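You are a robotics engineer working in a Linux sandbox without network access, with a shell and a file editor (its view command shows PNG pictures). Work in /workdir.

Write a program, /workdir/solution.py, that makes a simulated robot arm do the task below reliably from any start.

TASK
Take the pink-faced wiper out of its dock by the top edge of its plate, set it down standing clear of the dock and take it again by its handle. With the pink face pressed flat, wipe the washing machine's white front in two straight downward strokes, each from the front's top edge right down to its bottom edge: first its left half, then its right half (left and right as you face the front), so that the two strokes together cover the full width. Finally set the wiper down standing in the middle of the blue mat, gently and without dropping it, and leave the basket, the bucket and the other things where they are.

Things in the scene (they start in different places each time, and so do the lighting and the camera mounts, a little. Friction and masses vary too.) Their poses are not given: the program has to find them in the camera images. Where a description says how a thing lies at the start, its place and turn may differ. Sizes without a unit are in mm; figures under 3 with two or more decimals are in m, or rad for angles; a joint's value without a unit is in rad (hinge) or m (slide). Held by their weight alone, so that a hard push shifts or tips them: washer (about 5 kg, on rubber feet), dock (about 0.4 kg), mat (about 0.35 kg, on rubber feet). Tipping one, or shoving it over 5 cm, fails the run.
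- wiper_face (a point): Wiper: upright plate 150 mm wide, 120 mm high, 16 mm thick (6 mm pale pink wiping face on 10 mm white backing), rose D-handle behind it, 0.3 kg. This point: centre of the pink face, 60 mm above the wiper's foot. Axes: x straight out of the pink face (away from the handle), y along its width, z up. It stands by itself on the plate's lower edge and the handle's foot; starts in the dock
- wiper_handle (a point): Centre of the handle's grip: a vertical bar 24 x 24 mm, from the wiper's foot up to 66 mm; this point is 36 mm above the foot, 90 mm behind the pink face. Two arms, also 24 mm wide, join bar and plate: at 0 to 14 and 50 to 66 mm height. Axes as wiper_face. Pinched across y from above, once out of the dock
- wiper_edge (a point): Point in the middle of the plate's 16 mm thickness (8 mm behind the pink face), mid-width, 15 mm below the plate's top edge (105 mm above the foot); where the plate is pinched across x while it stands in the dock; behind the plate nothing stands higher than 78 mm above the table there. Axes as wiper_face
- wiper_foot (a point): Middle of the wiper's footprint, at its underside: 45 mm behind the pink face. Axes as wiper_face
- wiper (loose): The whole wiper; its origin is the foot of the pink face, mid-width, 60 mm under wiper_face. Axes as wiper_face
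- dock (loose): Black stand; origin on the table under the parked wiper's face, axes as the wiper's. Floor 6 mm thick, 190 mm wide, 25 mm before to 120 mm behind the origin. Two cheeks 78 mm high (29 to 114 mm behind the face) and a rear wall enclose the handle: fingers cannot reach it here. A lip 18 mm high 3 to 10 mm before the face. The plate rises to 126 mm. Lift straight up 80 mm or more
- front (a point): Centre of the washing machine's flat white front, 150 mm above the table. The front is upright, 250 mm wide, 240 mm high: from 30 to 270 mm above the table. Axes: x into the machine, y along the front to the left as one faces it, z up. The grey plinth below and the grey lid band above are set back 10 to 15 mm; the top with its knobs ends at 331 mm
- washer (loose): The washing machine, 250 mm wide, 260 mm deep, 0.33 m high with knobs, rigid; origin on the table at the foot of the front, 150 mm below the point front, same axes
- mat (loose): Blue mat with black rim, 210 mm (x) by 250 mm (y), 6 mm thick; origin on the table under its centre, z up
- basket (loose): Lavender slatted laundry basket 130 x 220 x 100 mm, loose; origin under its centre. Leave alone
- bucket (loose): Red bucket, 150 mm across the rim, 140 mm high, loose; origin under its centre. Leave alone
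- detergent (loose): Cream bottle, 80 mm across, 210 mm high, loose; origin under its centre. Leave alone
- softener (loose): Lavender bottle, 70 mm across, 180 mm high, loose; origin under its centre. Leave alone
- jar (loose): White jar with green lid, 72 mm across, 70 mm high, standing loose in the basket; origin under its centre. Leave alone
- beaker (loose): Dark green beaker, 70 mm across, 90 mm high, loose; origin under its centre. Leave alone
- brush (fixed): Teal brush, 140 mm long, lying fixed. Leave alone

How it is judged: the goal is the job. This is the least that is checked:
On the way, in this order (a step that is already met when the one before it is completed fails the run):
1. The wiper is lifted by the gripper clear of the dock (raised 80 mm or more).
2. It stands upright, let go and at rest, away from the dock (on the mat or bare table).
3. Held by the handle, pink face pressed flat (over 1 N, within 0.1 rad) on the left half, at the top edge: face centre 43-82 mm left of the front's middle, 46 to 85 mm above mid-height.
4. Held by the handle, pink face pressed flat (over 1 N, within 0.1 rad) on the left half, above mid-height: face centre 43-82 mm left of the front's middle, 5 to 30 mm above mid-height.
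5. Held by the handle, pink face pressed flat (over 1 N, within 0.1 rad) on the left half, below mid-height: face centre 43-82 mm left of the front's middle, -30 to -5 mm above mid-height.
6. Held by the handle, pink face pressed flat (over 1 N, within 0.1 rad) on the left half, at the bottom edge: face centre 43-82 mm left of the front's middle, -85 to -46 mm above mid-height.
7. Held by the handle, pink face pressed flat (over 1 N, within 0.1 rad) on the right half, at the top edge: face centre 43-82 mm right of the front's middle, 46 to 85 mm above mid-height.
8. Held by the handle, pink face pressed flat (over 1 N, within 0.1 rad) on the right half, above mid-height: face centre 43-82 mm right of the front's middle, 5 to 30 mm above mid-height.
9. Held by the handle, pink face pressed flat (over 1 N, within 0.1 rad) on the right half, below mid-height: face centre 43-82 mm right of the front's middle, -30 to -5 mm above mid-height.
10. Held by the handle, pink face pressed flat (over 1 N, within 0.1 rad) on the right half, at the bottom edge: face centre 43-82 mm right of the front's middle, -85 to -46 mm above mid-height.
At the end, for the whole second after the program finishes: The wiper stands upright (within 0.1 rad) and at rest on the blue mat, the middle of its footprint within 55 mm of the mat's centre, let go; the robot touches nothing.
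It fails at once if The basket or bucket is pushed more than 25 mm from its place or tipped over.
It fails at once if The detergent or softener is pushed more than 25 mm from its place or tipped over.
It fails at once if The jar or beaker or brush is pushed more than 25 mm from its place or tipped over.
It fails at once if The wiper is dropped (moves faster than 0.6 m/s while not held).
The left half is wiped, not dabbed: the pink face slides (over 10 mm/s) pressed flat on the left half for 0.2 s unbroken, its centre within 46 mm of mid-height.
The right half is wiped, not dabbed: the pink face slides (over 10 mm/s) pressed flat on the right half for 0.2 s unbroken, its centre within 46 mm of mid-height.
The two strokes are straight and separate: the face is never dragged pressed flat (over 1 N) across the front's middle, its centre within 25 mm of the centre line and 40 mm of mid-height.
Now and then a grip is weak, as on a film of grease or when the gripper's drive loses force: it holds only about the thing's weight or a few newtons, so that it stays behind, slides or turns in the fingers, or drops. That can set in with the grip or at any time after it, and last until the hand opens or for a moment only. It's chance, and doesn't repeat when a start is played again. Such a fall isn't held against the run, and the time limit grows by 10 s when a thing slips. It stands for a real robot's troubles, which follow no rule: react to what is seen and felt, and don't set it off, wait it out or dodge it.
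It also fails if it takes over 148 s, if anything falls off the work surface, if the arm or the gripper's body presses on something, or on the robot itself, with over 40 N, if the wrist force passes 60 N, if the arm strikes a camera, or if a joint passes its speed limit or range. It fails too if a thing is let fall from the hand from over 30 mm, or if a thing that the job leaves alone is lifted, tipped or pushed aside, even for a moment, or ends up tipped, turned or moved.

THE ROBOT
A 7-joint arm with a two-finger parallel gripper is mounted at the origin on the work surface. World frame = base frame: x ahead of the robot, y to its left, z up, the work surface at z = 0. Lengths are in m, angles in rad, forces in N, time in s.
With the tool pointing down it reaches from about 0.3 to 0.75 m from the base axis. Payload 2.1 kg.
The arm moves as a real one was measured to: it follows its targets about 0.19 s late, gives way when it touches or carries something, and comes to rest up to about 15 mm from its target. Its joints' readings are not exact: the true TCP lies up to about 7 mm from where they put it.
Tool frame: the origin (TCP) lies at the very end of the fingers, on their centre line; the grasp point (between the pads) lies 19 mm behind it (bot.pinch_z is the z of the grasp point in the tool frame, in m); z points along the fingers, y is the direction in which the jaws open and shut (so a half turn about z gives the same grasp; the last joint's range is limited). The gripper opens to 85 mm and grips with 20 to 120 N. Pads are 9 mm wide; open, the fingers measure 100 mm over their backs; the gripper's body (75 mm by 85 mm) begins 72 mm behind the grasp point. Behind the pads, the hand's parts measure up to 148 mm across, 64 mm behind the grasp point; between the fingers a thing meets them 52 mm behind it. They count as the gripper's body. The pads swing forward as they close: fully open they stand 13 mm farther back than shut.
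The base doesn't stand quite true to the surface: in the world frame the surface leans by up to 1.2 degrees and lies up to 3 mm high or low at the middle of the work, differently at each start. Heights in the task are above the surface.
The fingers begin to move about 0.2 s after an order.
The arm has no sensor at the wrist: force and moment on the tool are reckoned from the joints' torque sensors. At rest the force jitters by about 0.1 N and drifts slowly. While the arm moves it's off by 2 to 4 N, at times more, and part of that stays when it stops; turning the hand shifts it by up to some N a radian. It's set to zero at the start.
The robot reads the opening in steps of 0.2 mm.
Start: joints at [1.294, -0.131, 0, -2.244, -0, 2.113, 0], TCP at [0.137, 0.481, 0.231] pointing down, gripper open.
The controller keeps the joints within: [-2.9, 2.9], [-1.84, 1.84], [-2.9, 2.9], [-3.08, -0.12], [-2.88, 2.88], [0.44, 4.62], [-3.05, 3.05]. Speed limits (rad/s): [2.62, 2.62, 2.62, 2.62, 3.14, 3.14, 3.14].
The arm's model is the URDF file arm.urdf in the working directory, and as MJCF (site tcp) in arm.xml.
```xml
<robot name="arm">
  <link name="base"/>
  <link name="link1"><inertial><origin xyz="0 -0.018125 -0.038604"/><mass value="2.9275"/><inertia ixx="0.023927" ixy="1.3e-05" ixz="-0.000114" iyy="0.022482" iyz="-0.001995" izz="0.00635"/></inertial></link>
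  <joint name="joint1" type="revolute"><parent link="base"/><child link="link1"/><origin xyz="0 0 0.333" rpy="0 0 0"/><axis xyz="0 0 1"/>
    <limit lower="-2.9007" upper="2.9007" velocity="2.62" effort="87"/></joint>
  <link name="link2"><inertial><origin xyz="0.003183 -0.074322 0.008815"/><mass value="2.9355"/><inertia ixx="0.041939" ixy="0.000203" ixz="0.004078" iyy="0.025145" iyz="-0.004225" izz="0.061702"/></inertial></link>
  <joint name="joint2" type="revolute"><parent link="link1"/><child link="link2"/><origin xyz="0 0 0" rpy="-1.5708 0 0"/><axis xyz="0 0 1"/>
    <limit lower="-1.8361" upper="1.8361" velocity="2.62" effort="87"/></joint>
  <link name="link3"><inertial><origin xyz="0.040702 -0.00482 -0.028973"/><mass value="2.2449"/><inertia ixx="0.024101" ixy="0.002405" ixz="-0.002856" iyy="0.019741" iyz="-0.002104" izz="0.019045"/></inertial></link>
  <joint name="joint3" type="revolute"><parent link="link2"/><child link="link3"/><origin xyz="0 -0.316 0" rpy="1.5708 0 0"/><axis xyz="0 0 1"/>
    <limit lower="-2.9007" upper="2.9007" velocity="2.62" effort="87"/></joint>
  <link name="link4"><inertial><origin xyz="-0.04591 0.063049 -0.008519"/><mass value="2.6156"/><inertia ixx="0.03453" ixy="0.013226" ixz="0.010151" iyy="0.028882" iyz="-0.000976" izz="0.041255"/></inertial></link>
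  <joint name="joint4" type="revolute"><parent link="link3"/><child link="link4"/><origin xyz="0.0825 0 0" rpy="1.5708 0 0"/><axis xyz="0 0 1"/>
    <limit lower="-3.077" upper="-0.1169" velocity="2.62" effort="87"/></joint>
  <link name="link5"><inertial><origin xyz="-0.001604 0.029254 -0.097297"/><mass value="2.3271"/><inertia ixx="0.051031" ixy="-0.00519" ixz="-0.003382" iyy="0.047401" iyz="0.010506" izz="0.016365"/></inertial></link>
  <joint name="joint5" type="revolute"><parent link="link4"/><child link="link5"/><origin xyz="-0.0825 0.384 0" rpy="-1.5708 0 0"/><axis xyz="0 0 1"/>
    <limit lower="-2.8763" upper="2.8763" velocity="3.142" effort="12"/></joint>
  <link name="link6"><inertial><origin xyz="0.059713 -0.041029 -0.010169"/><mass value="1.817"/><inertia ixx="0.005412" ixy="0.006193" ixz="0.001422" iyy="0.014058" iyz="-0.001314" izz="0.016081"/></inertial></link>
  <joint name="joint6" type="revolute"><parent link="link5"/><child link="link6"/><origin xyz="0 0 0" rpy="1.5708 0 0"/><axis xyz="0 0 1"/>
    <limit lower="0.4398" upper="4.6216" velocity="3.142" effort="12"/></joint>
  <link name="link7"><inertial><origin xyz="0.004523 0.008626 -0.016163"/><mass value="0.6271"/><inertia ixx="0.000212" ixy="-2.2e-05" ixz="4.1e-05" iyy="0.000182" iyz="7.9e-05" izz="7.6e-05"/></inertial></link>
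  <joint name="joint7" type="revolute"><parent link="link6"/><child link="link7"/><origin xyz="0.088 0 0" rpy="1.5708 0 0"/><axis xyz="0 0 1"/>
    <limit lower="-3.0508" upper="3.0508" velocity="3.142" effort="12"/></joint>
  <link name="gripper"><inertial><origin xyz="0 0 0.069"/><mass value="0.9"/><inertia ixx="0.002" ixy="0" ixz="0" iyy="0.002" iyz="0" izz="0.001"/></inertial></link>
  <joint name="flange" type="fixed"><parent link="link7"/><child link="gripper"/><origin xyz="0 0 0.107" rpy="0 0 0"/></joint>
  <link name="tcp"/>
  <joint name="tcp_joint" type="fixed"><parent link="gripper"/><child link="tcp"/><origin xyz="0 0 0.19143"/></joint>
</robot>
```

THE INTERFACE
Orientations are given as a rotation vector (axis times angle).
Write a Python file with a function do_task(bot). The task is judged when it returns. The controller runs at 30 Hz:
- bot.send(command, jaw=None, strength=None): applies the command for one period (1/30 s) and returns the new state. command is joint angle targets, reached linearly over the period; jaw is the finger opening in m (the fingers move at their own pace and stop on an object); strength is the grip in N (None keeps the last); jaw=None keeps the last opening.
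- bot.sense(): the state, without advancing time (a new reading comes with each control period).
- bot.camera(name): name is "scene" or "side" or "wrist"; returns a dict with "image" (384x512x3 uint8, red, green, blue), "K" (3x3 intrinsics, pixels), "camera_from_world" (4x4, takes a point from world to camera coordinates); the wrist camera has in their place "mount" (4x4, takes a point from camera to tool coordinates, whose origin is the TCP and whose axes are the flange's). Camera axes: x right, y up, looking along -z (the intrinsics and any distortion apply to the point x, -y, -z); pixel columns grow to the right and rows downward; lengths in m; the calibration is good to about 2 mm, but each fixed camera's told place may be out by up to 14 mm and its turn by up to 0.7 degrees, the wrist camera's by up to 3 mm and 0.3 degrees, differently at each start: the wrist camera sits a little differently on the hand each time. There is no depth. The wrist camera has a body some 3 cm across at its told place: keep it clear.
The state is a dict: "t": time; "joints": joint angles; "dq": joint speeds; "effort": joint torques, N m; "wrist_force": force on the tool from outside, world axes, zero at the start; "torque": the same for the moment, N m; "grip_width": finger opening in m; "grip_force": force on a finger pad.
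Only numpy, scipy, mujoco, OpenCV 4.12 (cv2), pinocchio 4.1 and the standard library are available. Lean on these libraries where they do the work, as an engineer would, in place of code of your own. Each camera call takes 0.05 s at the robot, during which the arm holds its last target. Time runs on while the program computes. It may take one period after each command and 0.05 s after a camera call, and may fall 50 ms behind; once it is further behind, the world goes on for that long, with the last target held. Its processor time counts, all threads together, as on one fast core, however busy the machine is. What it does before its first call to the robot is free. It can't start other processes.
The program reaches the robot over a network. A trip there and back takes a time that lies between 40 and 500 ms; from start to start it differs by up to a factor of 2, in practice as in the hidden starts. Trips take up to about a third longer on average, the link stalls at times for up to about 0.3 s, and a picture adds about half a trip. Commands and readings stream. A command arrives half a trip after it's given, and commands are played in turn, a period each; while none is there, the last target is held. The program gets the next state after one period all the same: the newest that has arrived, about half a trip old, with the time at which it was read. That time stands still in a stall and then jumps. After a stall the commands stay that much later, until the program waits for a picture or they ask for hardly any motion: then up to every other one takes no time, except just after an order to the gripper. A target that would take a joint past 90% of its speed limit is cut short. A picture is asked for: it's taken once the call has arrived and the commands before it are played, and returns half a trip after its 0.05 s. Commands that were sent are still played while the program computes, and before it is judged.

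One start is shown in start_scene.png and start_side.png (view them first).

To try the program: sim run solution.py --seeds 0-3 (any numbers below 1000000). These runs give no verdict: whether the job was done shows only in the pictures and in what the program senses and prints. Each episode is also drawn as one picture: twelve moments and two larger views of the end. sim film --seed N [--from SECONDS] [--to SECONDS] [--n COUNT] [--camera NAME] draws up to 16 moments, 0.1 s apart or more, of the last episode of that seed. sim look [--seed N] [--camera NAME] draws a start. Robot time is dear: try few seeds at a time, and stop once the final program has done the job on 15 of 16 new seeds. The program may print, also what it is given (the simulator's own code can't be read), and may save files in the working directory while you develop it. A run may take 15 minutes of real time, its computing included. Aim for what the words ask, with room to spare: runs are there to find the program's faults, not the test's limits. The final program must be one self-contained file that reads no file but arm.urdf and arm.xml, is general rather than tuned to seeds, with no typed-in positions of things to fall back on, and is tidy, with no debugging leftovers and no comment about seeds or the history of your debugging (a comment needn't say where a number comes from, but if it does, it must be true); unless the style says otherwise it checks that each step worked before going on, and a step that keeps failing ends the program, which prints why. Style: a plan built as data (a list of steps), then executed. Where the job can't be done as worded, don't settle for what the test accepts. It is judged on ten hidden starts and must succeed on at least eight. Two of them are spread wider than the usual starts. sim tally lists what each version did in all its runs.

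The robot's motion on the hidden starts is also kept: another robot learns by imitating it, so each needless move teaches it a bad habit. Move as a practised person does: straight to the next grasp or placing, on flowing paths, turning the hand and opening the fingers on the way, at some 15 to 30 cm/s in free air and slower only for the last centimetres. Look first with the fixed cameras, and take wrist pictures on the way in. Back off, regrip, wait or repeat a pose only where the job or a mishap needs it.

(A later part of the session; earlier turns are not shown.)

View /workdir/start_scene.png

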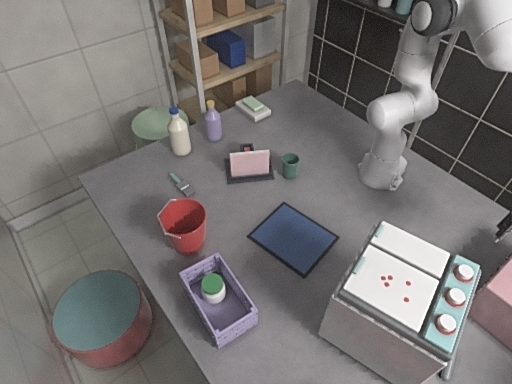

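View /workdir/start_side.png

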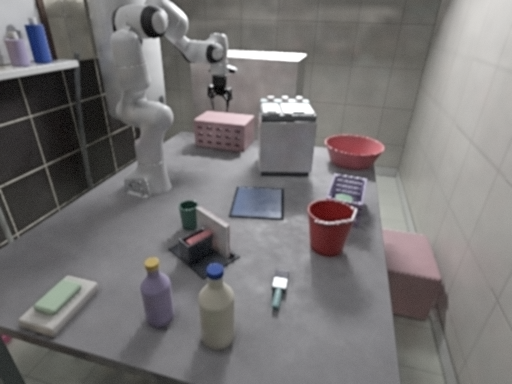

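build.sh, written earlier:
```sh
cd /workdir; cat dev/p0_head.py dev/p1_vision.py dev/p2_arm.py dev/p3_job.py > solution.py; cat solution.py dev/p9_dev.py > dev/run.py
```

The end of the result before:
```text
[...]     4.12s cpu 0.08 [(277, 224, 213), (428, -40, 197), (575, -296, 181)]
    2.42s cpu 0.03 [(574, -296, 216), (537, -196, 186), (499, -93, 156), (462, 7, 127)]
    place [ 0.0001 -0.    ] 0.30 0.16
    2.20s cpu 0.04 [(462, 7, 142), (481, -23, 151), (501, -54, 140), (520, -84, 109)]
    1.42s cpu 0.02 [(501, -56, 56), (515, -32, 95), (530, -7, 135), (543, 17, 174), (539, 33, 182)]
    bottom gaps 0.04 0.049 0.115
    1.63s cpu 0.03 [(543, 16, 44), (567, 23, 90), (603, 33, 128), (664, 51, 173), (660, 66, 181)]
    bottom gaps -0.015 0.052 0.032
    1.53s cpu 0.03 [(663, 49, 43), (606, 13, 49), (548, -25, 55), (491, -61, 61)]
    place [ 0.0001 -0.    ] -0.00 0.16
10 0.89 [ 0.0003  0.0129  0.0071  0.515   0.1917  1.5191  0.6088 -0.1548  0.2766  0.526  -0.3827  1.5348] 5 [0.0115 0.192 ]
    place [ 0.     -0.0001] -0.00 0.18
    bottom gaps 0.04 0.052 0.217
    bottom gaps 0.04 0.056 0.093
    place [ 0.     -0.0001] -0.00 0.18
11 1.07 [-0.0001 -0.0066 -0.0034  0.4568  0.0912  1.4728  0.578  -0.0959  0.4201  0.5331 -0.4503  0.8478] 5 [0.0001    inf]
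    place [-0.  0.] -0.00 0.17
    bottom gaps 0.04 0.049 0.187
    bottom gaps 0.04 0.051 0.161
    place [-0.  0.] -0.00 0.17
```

```bash
cd /workdir; sim film --seed 9 --from 30.5 --to 33.2 --n 4 --camera wrist; cat > dev/t6.py <<'E'
from lib import *
ims=[]
for n in ('r9_0','r6_0','r4_0'):
    L=load(n); vs={p[0]:view(p) for p in L['pics'][:2]}; w=World(vs); T=w[BASKET]; print(n,T[:2,3],heading(T))
    for v,cam in w.cameras(vs)[:1]+[(view(L['pics'][i]),None) for i in (3,5)]:
        oth={} if cam is not None else {hand_outline(.03):v.tool}
        cam=v.pose if cam is None else cam
        T=edge_vote(v,cam,{BASKET:np.eye(4)},T,LEVEL_MOVES,oth); q,T=rigid_fit(v,cam,{BASKET:np.eye(4)},T,[.01,.01,.002,.005,.005,.05],(3,2),oth); print('  ',q,T[:3,3],heading(T))
        ims.append(draw(v,seen_from(cam,{**oth,BASKET:T}),*( (4,(140,210,300,360)) if not oth else (2,(192,0,512,300))),30))
grid(ims,3)
E
python3 dev/t6.py; ls -t pics | head -3
```

View /workdir/pics/z.png

```text
picture: /workdir/pics/part_0_9.png
r9_0 [0.7676 0.0165] 0.0
   0.7037037037037037 [ 0.7697  0.0106 -0.0002] 0.03415729486029252
   0.35 [ 0.787   0.0041 -0.0002] 0.04412013250803236
   0.4 [ 0.8063  0.0047 -0.0003] 0.05021383665708698
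r6_0 [ 0.8184 -0.0294] 0.22906585039886587
   0.7407407407407407 [ 0.8273 -0.021   0.0002] 0.22409967127216682
   0.7142857142857143 [ 0.8248 -0.0269  0.0006] 0.2271537158622922
   0.55 [ 0.825  -0.0252  0.0006] 0.22579556478203694
r4_0 [0.8467 0.1141] -0.12
   0.74 [0.8492 0.1146 0.0001] -0.0287259385009452
   0.2 [0.8634 0.117  0.0001] -0.12644452507738838
   0.37777777777777777 [0.8609 0.1377 0.0007] -0.09035622770711753
z.png
part_0_9.png
z2.png
```

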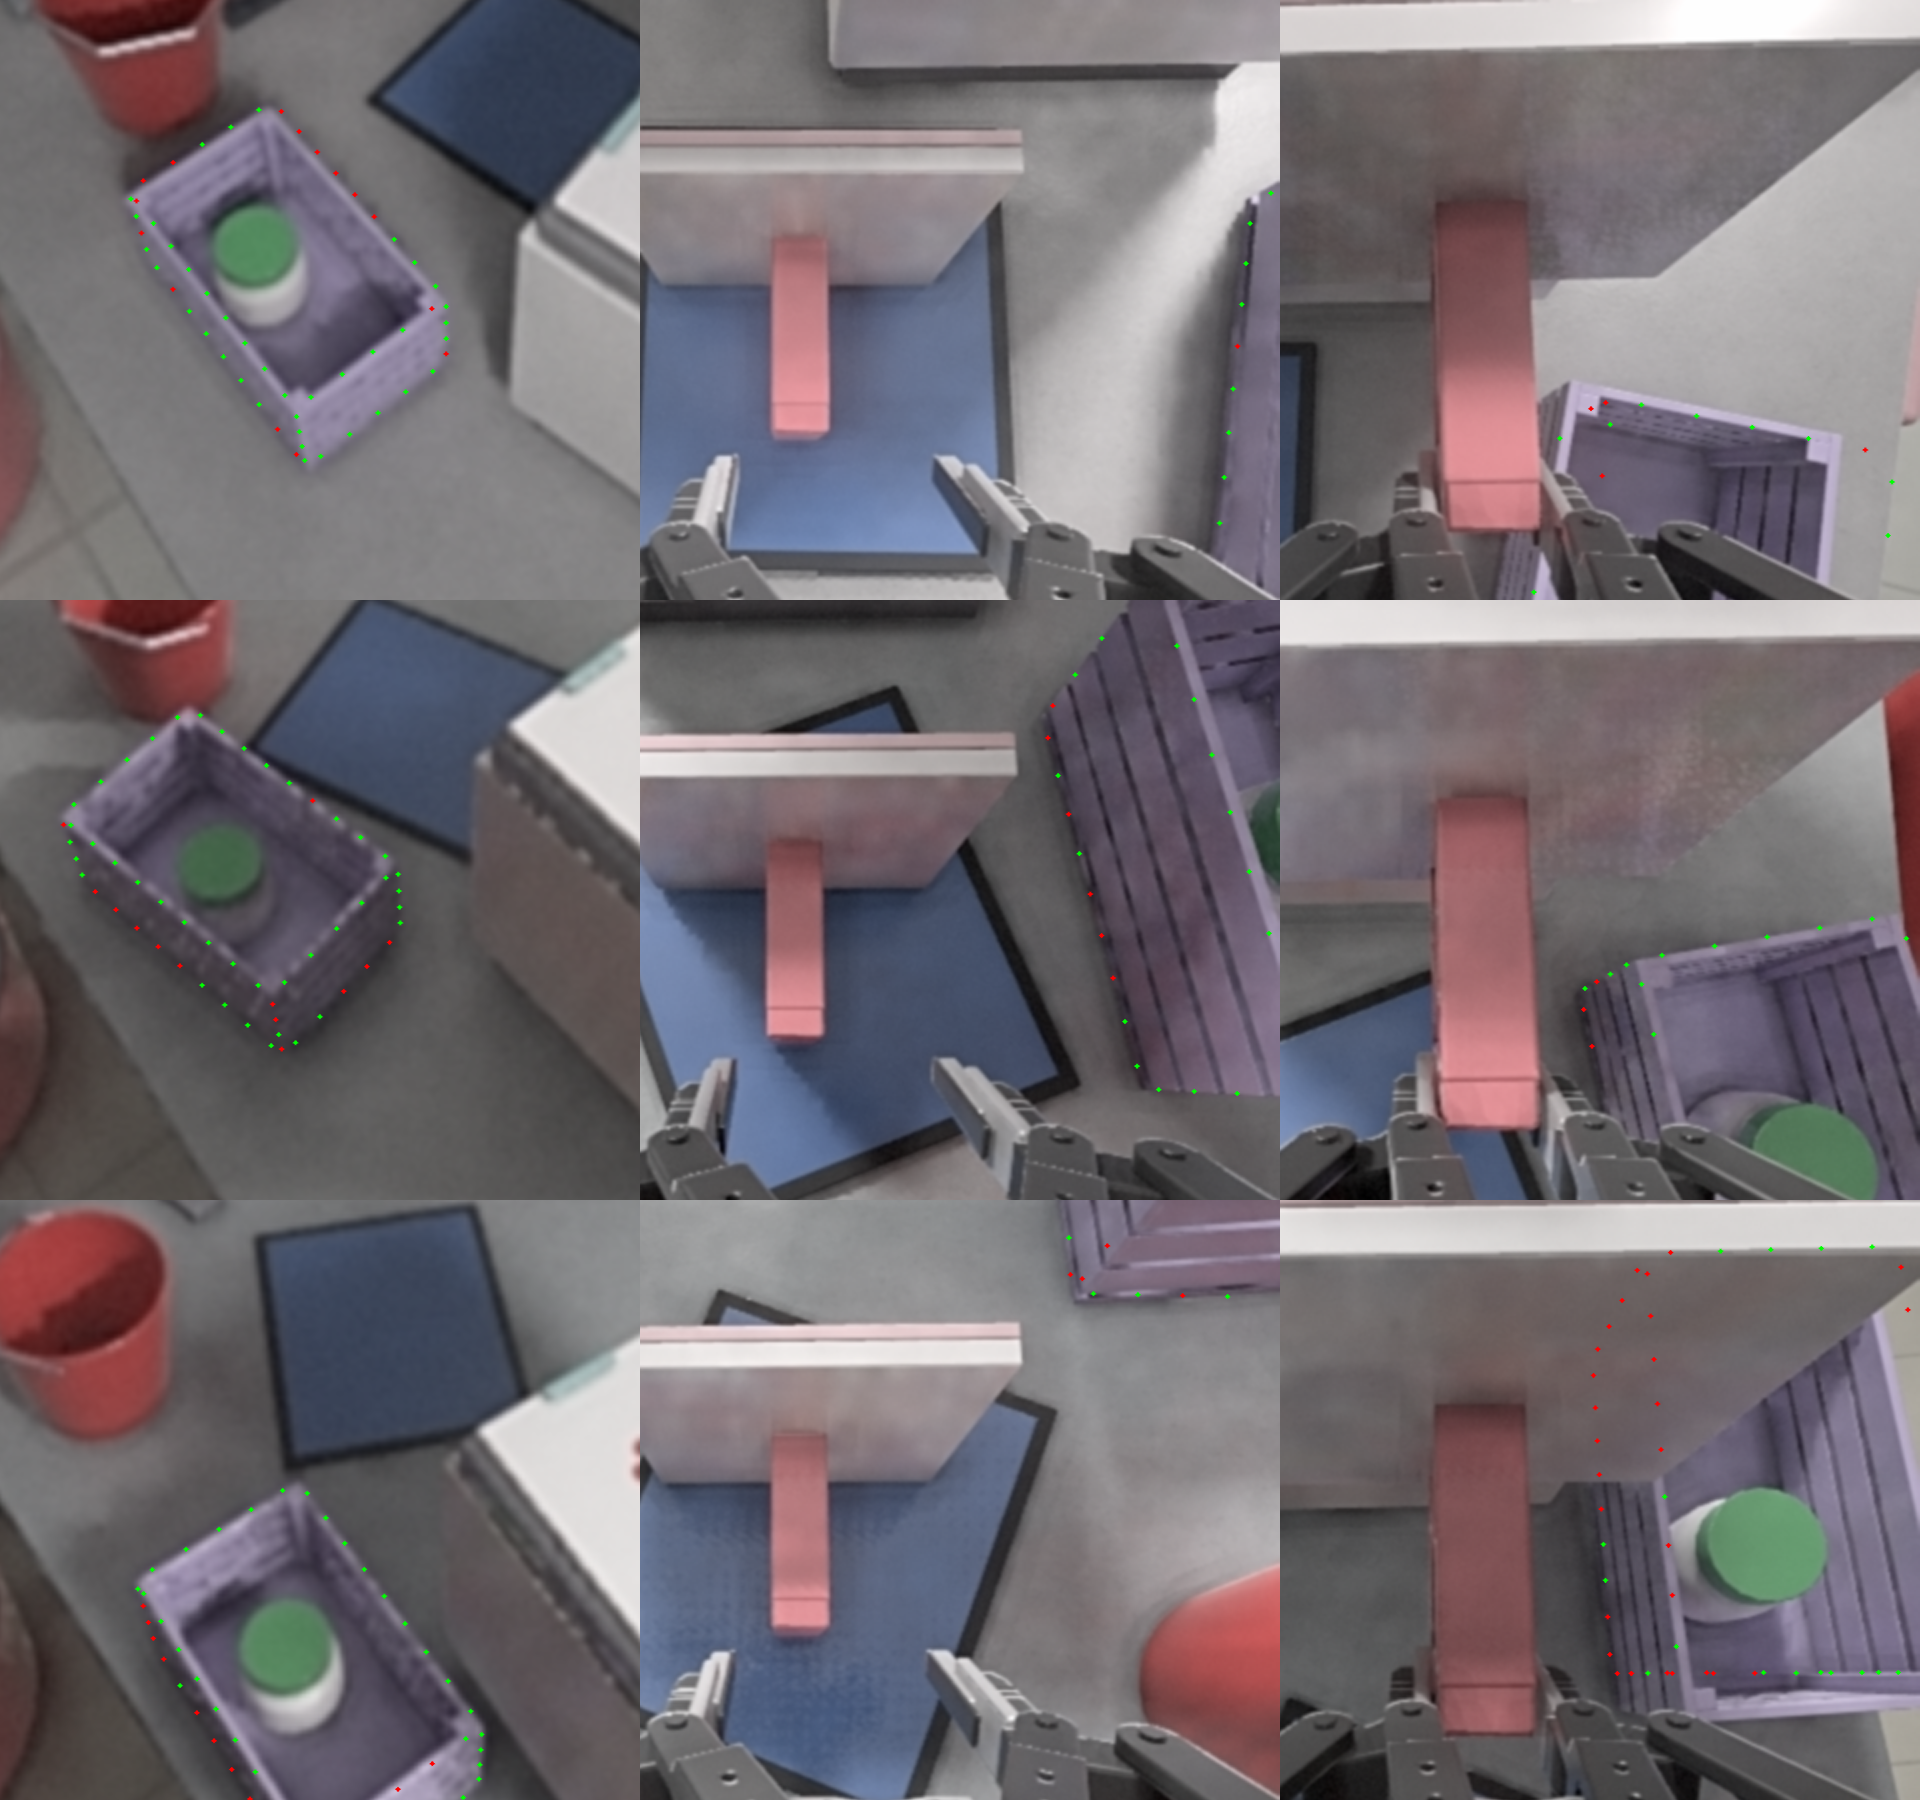

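View /workdir/pics/part_0_9.png

```bash
cd /workdir; sim film --seed 9 --from 31.6 --to 32.4 --n 2 --camera scene; ls -t pics | head -1
```

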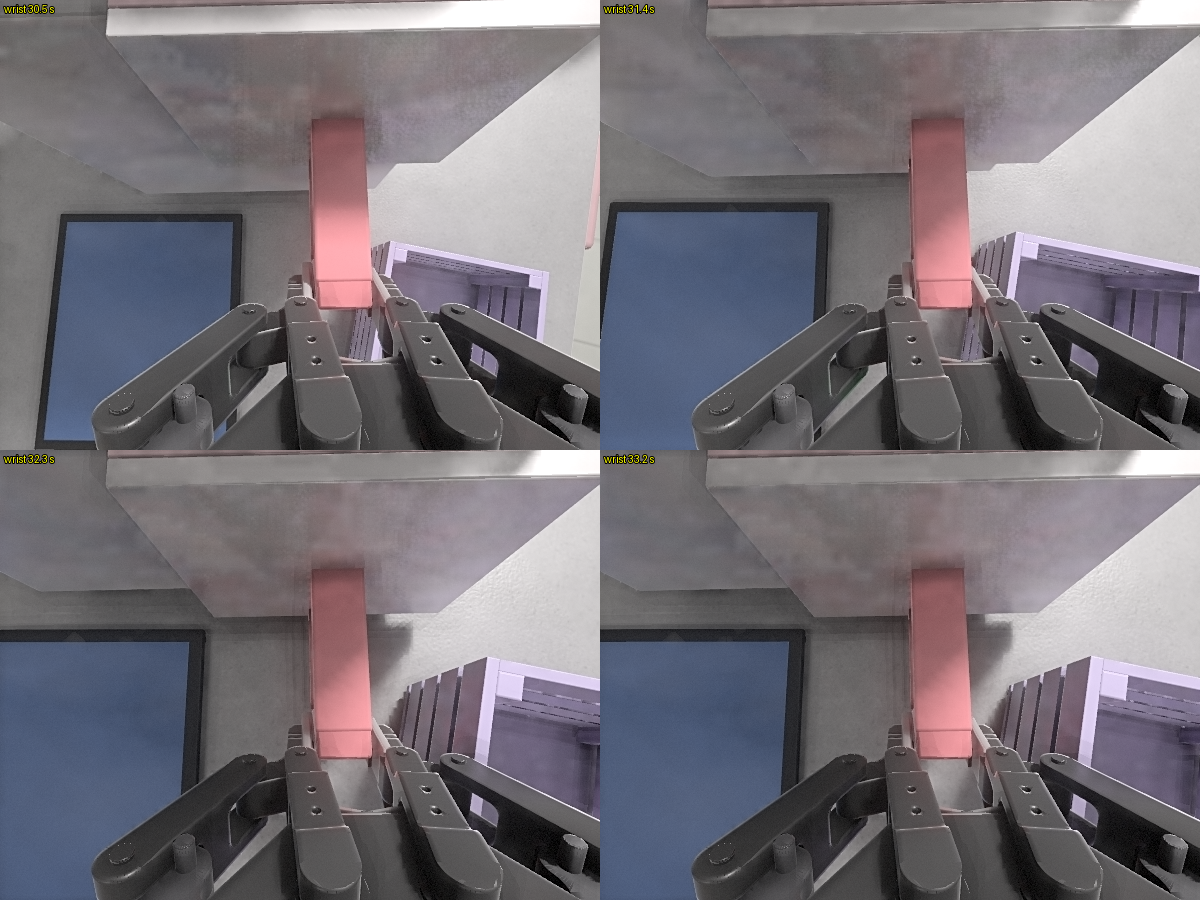

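```text
picture: /workdir/pics/part_1_9.png
part_1_9.png
```

```bash
cd /workdir; python3 - <<'E'
s=open('dev/p1_vision.py').read()
s=s.replace('''        self.clutter = {}
        self.find_clutter(self.cameras(views))
''','''        self.scene = views["scene"]
        self.clutter = seen_from(self.camera("scene", self.scene, self.x),
                                 self.find_clutter(self.cameras(views)))
''').replace('''        return self.frame @ {**self.things(self.x), **self.clutter}[body]
''','''        if body in self.clutter:
            return self.frame @ self.camera("scene", self.scene, self.x) @ self.clutter[body]
        return self.frame @ self.things(self.x)[body]
''')
a=s.index("    def find_clutter(");b=s.index("    @staticmethod\n    def surface")
s=s[:a]+'''    def find_clutter(self, cameras):
        found, surface = {}, self.surface(self.x)
        for body in CLUTTER:
            period = np.pi if body is BASKET else 0.1
            starts = around_patches(cameras, body.paint[0], body.hi[0] * Z / 2, period, {})
            starts = [surface @ T for T in starts]
            for score, T in colour_search(cameras, body, starts, 0.03, {})[:1]:
                if score > 0.1:
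                    found[body] = colour_search(cameras, body, [T], 0.015, {}, 3)[0][1]
        if BASKET in found:
            found[BASKET] = edge_vote(*cameras[0], {BASKET: np.eye(4)}, found[BASKET],
                                      LEVEL_MOVES * [0.6, 0.6, 0, 0, 0, 1.3], {})
        return found

'''+s[b:]
open('dev/p1_vision.py','w').write(s)

s=open('dev/p3_job.py').read()
s=s.replace("HANDLE_GRIP = handle_grip(0.38, 0.038)","HANDLE_GRIP = handle_grip(0.38, 0.045)")
a=s.index("# Spheres (x, y, z");b=s.index("LINK_SPHERES =")
s=s[:a]+'''# Spheres (x, y, z, radius) that cover the forearm's links.
'''+s[b:]
s=s.replace('''def placed_spheres(''','''def hand_spheres(opening):
    """Spheres that cover the hand and its camera; the first four are the fingertips."""
    w, back = 500 * opening, 13 * (opening / 0.085) ** 2.5
    finger = [(w + 5, -9, 8), (w + 8, -30, 10), (w + 10, -52, 13), (w + 19, -74, 15),
              (w / 2 + 35, -95, 16), (52, -116, 19)]
    return np.array([(0, s * y, z - back, r) for y, z, r in finger for s in (-1, 1)]
                    + [(0, 0, -125, 44), (0, 0, -168, 48), (-69, 17, -172, 26),
                       (0, 0, -225, 55), (50, 50, -215, 36)]) / 1000


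OPEN_HAND, SHUT_HAND = hand_spheres(OPENING), hand_spheres(HANDLE_GRIP.width)


def placed_spheres(''',1)
s=s.replace('''        hand = [placed_spheres(T, HAND_SPHERES) for T in poses]
        fingers = self.gaps([spheres[[0, 1, 3, 4]] for spheres in hand]).min()
        gap = self.gaps([np.delete(spheres, [0, 1, 3, 4], 0) for spheres in hand], True).min()
        if fingers < 0.002 or gap < 0.008:
''','''        hand = np.array([placed_spheres(T, OPEN_HAND) for T in poses])
        gap = self.gaps(hand[:, 4:], True).min()
        if gap < 0.008 or self.gaps(hand[:, :4]).min() < 0.002:
''')
s=s.replace('''        spheres = HAND_SPHERES
        if in_hand is not None:
            spheres = np.vstack([spheres, wiper_spheres(in_hand)])
''','''        spheres = OPEN_HAND if in_hand is None else np.vstack([SHUT_HAND, wiper_spheres(in_hand)])
''')
s=s.replace("needed = np.minimum(0.03, np.minimum(","needed = np.minimum(0.04, np.minimum(")
s=s.replace("        return self.gaps(forearm).min() > 0.005","        gaps = self.gaps(forearm).min(1)\n        return gaps.min() >= min(0.025, gaps[0] - 0.004, gaps[-1] - 0.004)")
s=s.replace('''LEFT, RIGHT = 0.0625, -0.0625
# Heights of the face's centre: the plate overruns the front's top and bottom by 12 mm.
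STROKE_TOP, STROKE_BOTTOM = 0.222, 0.078
''','''LEFT, RIGHT = 1, -1
# A stroke's offset from the front's middle and the face centre's last height. All of these
# take the plate past the front's side and bottom edges; the later ones spare a near neighbour.
STROKES = [(0.0625, 0.079), (0.059, 0.081), (0.056, 0.083)]
STROKE_TOP = 0.221
''')
s=s.replace('''        milestone, side, readings = self.stroke
        self.stroke = None
        _, y, z, force = np.transpose(readings)
        reached = np.flatnonzero(z < STROKE_BOTTOM + 0.011)
        if z[0] < STROKE_TOP - 0.011 or not len(reached):
            raise Failure("the stroke fell short of an edge")
        if force[:reached[0] + 1].min() < 1.5 or np.abs(y[:reached[0] + 1] - side).max() > 0.011:
            raise Failure("the face did not stay pressed and in line")
''','''        milestone, readings = self.stroke
        self.stroke = None
        _, y, z, force = np.transpose(readings)
        end = np.argmax(z < 0.090) + 1
        if z[0] < 0.210 or end == 1:
            raise Failure("the stroke fell short of an edge")
        if force[:end].min() < 1.5 or np.abs(np.abs(y[:end]) - 0.0625).max() > 0.0125:
            raise Failure("the face did not stay pressed and in line")
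''').replace("# (milestone, side, readings)","# (milestone, readings)").replace("self.stroke[2].append","self.stroke[1].append")
a=s.index("    def on_front(");b=s.index("        if self.look_at_grip():")
s=s[:a]+'''    def on_front(self, offset, height, gap=0.0):
        """Tool pose that holds the face flat before the front."""
        return self.world[WASHER] @ pose([-gap, offset, height] - FACE) @ inverse(self.in_hand)

    def stroke_on(self, side):
        """Offset and last height of the fullest stroke that keeps clear of the other things."""
        spheres = np.vstack([SHUT_HAND, wiper_spheres(self.in_hand)])
        gaps = Room(self.world).gaps([placed_spheres(self.on_front(side * offset, bottom), spheres)
                                      for offset, bottom in STROKES])[:, 2:].min(1)
        offset, bottom = STROKES[np.argmax(np.minimum(gaps, 0.015))]
        return side * offset, bottom

    def line_up(self, side):
        """Bring the face before the top of a half, and check the grip there."""
        offset, _ = self.stroke_on(side)
        self.go(self.on_front(offset, STROKE_TOP, STANDOFF),
                self.on_front(offset, STROKE_TOP - 0.008, STANDOFF + 0.016))
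'''+s[b:]
s=s.replace('''        arm.move([(self.on_front(side, STROKE_TOP), SLOW)], 0.35)''','''        offset, height = self.stroke_on(side)
        arm.move([(self.on_front(offset, STROKE_TOP), SLOW)], 0.35)''').replace("(milestone, side, [self","(milestone, [self").replace("self.on_front(side, STROKE_BOTTOM, -depth)","self.on_front(offset, height, -depth)")
s=s.replace("self.leave = (nudged(bottom, -0.035 * into + 0.006 * up), NEAR)","self.leave = (nudged(bottom, -0.03 * into + 0.012 * up), NEAR)")
s=s.replace('''        return self.wiper[2, 2] > 0.85 and min(room.cost(self.wiper @ grip.tool)
                                               for grip in EDGE_GRIPS) < np.inf''','''        return self.wiper[2, 2] > 0.85 and (self.at_dock() or min(
            room.cost(self.wiper @ grip.tool) for grip in EDGE_GRIPS) < np.inf)''')
s=s.replace('''        """Gap to the table and to each solid, for each set of spheres in an (n, m, 4) array."""''','''        """For each set of spheres, its gaps to the table, the washer and the other solids."""''')
open('dev/p3_job.py','w').write(s)
s=open('dev/p9_dev.py').read()
s=s.replace("self.stroke[2]","self.stroke[1]").replace("STROKE_BOTTOM + .011",".09")
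open('dev/p9_dev.py','w').write(s)
s=open('dev/t5.py').read()
s=s.replace("for side in (LEFT,RIGHT):","for sd in (LEFT,RIGHT):\n        side,STROKE_BOTTOM=j.stroke_on(sd)").replace("HAND_SPHERES","SHUT_HAND").replace("'    bottom gaps',","'    bottom gaps',side,").replace("if s in(1,4,9)","if s in(4,9)")
open('dev/t5.py','w').write(s)
E
sh dev/build.sh; python3 dev/t5.py | grep -v "gaps 0.0625"
```

```text
0 1.05 [-0.0005 -0.0001  0.0127  0.6252  0.2253  1.9274  0.5901 -0.1159  2.8264  0.4282 -0.2955  1.1005] 5 [0.0007    inf]
    place [0.0001 0.    ] -0.30 0.23
Traceback (most recent call last):
  File "/workdir/dev/t5.py", line 20, in <module>
    go(j.on_front(side,STROKE_TOP,STANDOFF),j.on_front(side,STROKE_TOP-.008,STANDOFF+.016)); at(j.on_front(side,STROKE_BOTTOM)); j.leave=(j.on_front(side,STROKE_BOTTOM+.006,.035),.16)
    ~~^^^^^^^^^^^^^^^^^^^^^^^^^^^^^^^^^^^^^^^^^^^^^^^^^^^^^^^^^^^^^^^^^^^^^^^^^^^^^^^^^^^^^
  File "/workdir/dev/t5.py", line 8, in go
    t=time.process_time(); legs,bl=Room(w,None if j.grip else j.wiper).route(j.arm,goal,j.in_hand,j.leave,arrive); p=Path(j.arm.goal,legs,bl)
                                   ~~~~~~~~~~~~~~~~~~~~~~~~~~~~~~~~~~~~~~~~~^^^^^^^^^^^^^^^^^^^^^^^^^^^^^^^^^^^^^
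  File "/workdir/solution.py", line 989, in route
    raise Failure("there is no clear way for the hand")
solution.Failure: there is no clear way for the hand
```

```bash
cd /workdir; python3 - <<'E'
s=open('dev/p3_job.py').read()
a=s.index("        ends = self.gaps([placed_spheres(T, spheres) for T in (A, B)], True)");b=s.index("    def arm_follows")
s=s[:a]+'''        ends = self.gaps([placed_spheres(T, spheres) for T in (A, B)], True)
        for care, arc in itertools.product((1, 0.4), sorted(arcs, key=length)):
            legs = [(T, FAST) for T in arc]
            path = Path(A, legs, blend)
            poses = np.array([path(t) for t in np.arange(0, path.duration, 0.1)])
            # Where an end of the route lies close to a thing, the route may do so too.
            needed = np.clip(0.8 * ends.max(0), 0.015, 0.04)
            for end, T in zip(ends, (A, B)):
                away = norm(poses[:, :3, 3] - T[:3, 3])[:, None]
                needed = np.minimum(needed, 0.8 * end + 0.12 * away)
            needed = np.minimum(care * needed, 1.3 * needed) - 0.002
            gaps = self.gaps([placed_spheres(T, spheres) for T in poses], True)
            if (gaps >= needed).all() and self.arm_follows(poses, qa, care * 0.025):
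                last = [] if arrive is None else [(goal, 0.1)]
                return ([leave] if leave else []) + legs + last, blend
        raise Failure("there is no clear way for the hand")

'''+s[b:]
s=s.replace("def arm_follows(self, poses, q):","def arm_follows(self, poses, q, margin):").replace("min(0.025, gaps[0]","min(margin, gaps[0]")
open('dev/p3_job.py','w').write(s)
E
sh dev/build.sh; wc solution.py dev/p[0-3]*; python3 dev/t5.py | grep -v "gaps 0.0625"
```

```text
  1441   8106  65870 solution.py
    76    282   1899 dev/p0_head.py
   583   3687  28673 dev/p1_vision.py
   192    863   7597 dev/p2_arm.py
   590   3274  27701 dev/p3_job.py
  2882  16212 131740 total
0 1.23 [-0.0005 -0.0001  0.0127  0.6252  0.2253  1.9274  0.5901 -0.1159  2.8264  0.4282 -0.2955  1.1005] 5 [0.0007    inf]
    place [0.0001 0.    ] -0.30 0.23
    bottom gaps -0.0625 0.04 0.058 0.079
    place [-0.0041  0.0112] -0.00 0.16
1 1.12 [ 0.0004  0.0163  0.0037  0.4203  0.1561  1.456   0.5236 -0.0291  2.9237  0.4098 -0.3766  1.4238] 5 [0.012  0.1903]
    place [ 0.     -0.0001] -0.00 0.18
    bottom gaps -0.0625 0.048 0.056 0.145
    place [ 0.     -0.0001] -0.00 0.18
2 1.01 [-0.0003  0.0151 -0.0047  0.3943  0.2655  1.4986  0.4333 -0.0379  2.9249  0.6044 -0.2612  0.7756] 5 [0.877  1.1065]
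    place [-0.     -0.0001] 0.00 0.17
    bottom gaps -0.0625 0.048 0.059 0.261
    place [-0.     -0.0001] 0.00 0.17
3 1.23 [-0.0006 -0.0014 -0.0126  0.5173  0.1512  1.7465  0.5726 -0.0549  0.565   0.4374 -0.2764  0.8666] 5 [0.0005    inf]
    place [-0.0001  0.    ] -0.00 0.16
    bottom gaps -0.0625 0.048 0.055 0.08
    place [-0.0001  0.    ] -0.00 0.16
4 1.08 [ 0.0003  0.0001  0.0099  0.6227  0.1452  1.4949  0.606  -0.128   2.6753  0.3947 -0.2742  0.881 ] 5 [0.0003    inf]
    3.80s cpu 0.06 [(240, 254, 214), (348, -33, 199), (391, -280, 184)]
    2.31s cpu 0.05 [(391, -280, 219), (463, -218, 208), (537, -154, 177), (610, -91, 127)]
    place [ 0.0001 -0.    ] 0.00 0.17
    2.20s cpu 0.04 [(610, -91, 142), (607, -127, 153), (605, -164, 145), (602, -199, 117)]
    1.76s cpu 0.04 [(603, -166, 63), (587, -100, 102), (570, -32, 142), (553, 34, 180), (555, 50, 188)]
    1.61s cpu 0.03 [(552, 32, 52), (594, 30, 94), (636, 27, 137), (678, 25, 179), (679, 41, 187)]
    bottom gaps -0.0625 0.048 0.064 0.023
    1.52s cpu 0.04 [(677, 23, 51), (652, -40, 57), (628, -104, 62), (603, -166, 68)]
    place [ 0.0001 -0.    ] 0.00 0.17
5 1.09 [ 0.0002  0.0106  0.0008  0.4761  0.2732  1.5962  0.4841  0.0442  0.3997  0.5658 -0.4108  0.762 ] 5 [0.0009    inf]
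    place [ 0.     -0.0001] 0.00 0.18
    bottom gaps -0.0625 0.048 0.061 0.214
    place [ 0.     -0.0001] 0.00 0.18
6 1.14 [ 0.0004  0.0042  0.0012  0.5839  0.1095  1.6453  0.6064 -0.0735  0.4246  0.5618 -0.3536  1.0332] 5 [0.0001    inf]
    place [ 0. -0.] -0.00 0.17
    bottom gaps -0.0625 0.048 0.057 0.036
    place [ 0. -0.] -0.00 0.17
7 1.08 [ 0.0003  0.0152 -0.008   0.5666  0.1497  1.5633  0.427  -0.0973  2.7666  0.4603 -0.3765  1.5216] 5 [0.0139 0.1829]
    place [-0.     -0.0001] 0.00 0.17
    bottom gaps -0.0625 0.048 0.059 0.053
    place [-0.     -0.0001] 0.00 0.17
8 1.32 [-0.0003 -0.0057  0.0007  0.4568  0.1471  1.8406  0.5241 -0.0597  0.0697  0.5458 -0.3274  1.0727] 5 [0.0001    inf]
    place [0. 0.] 0.00 0.16
    bottom gaps -0.0625 0.048 0.053 0.183
    place [0. 0.] 0.00 0.16
9 1.28 [-0.0005  0.0013  0.0103  0.5709  0.1461  1.8406  0.4806 -0.024   0.2531  0.5723 -0.2882  1.6115] 5 [0.0081 0.207 ]
    4.12s cpu 0.07 [(277, 224, 213), (428, -40, 197), (575, -296, 181)]
    2.43s cpu 0.06 [(574, -296, 216), (540, -195, 206), (505, -90, 176), (472, 12, 127)]
    place [ 0.0001 -0.    ] -0.00 0.16
    2.20s cpu 0.05 [(472, 12, 142), (482, -23, 154), (491, -58, 145), (501, -93, 117)]
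    1.43s cpu 0.04 [(491, -61, 63), (508, -35, 102), (526, -8, 141), (543, 17, 180), (539, 33, 188)]
    1.61s cpu 0.06 [(543, 16, 52), (581, 27, 114), (620, 38, 157), (658, 49, 179), (653, 64, 187)]
    bottom gaps -0.056 0.011 0.057 0.037
    1.51s cpu 0.04 [(657, 47, 55), (602, 12, 59), (546, -25, 64), (491, -61, 68)]
    place [ 0.0001 -0.    ] -0.00 0.16
10 1.20 [ 0.0003  0.0129  0.0071  0.515   0.1917  1.5191  0.6088 -0.1548  0.2766  0.526  -0.3827  1.5348] 5 [0.0115 0.192 ]
    place [ 0.     -0.0001] -0.00 0.18
    bottom gaps -0.0625 0.048 0.06 0.087
    place [ 0.     -0.0001] -0.00 0.18
11 1.08 [-0.0001 -0.0066 -0.0034  0.4568  0.0912  1.4728  0.578  -0.0959  0.4201  0.5331 -0.4503  0.8478] 5 [0.0001    inf]
    place [-0.  0.] -0.00 0.17
    bottom gaps -0.0625 0.048 0.055 0.164
    place [-0.  0.] -0.00 0.17
```

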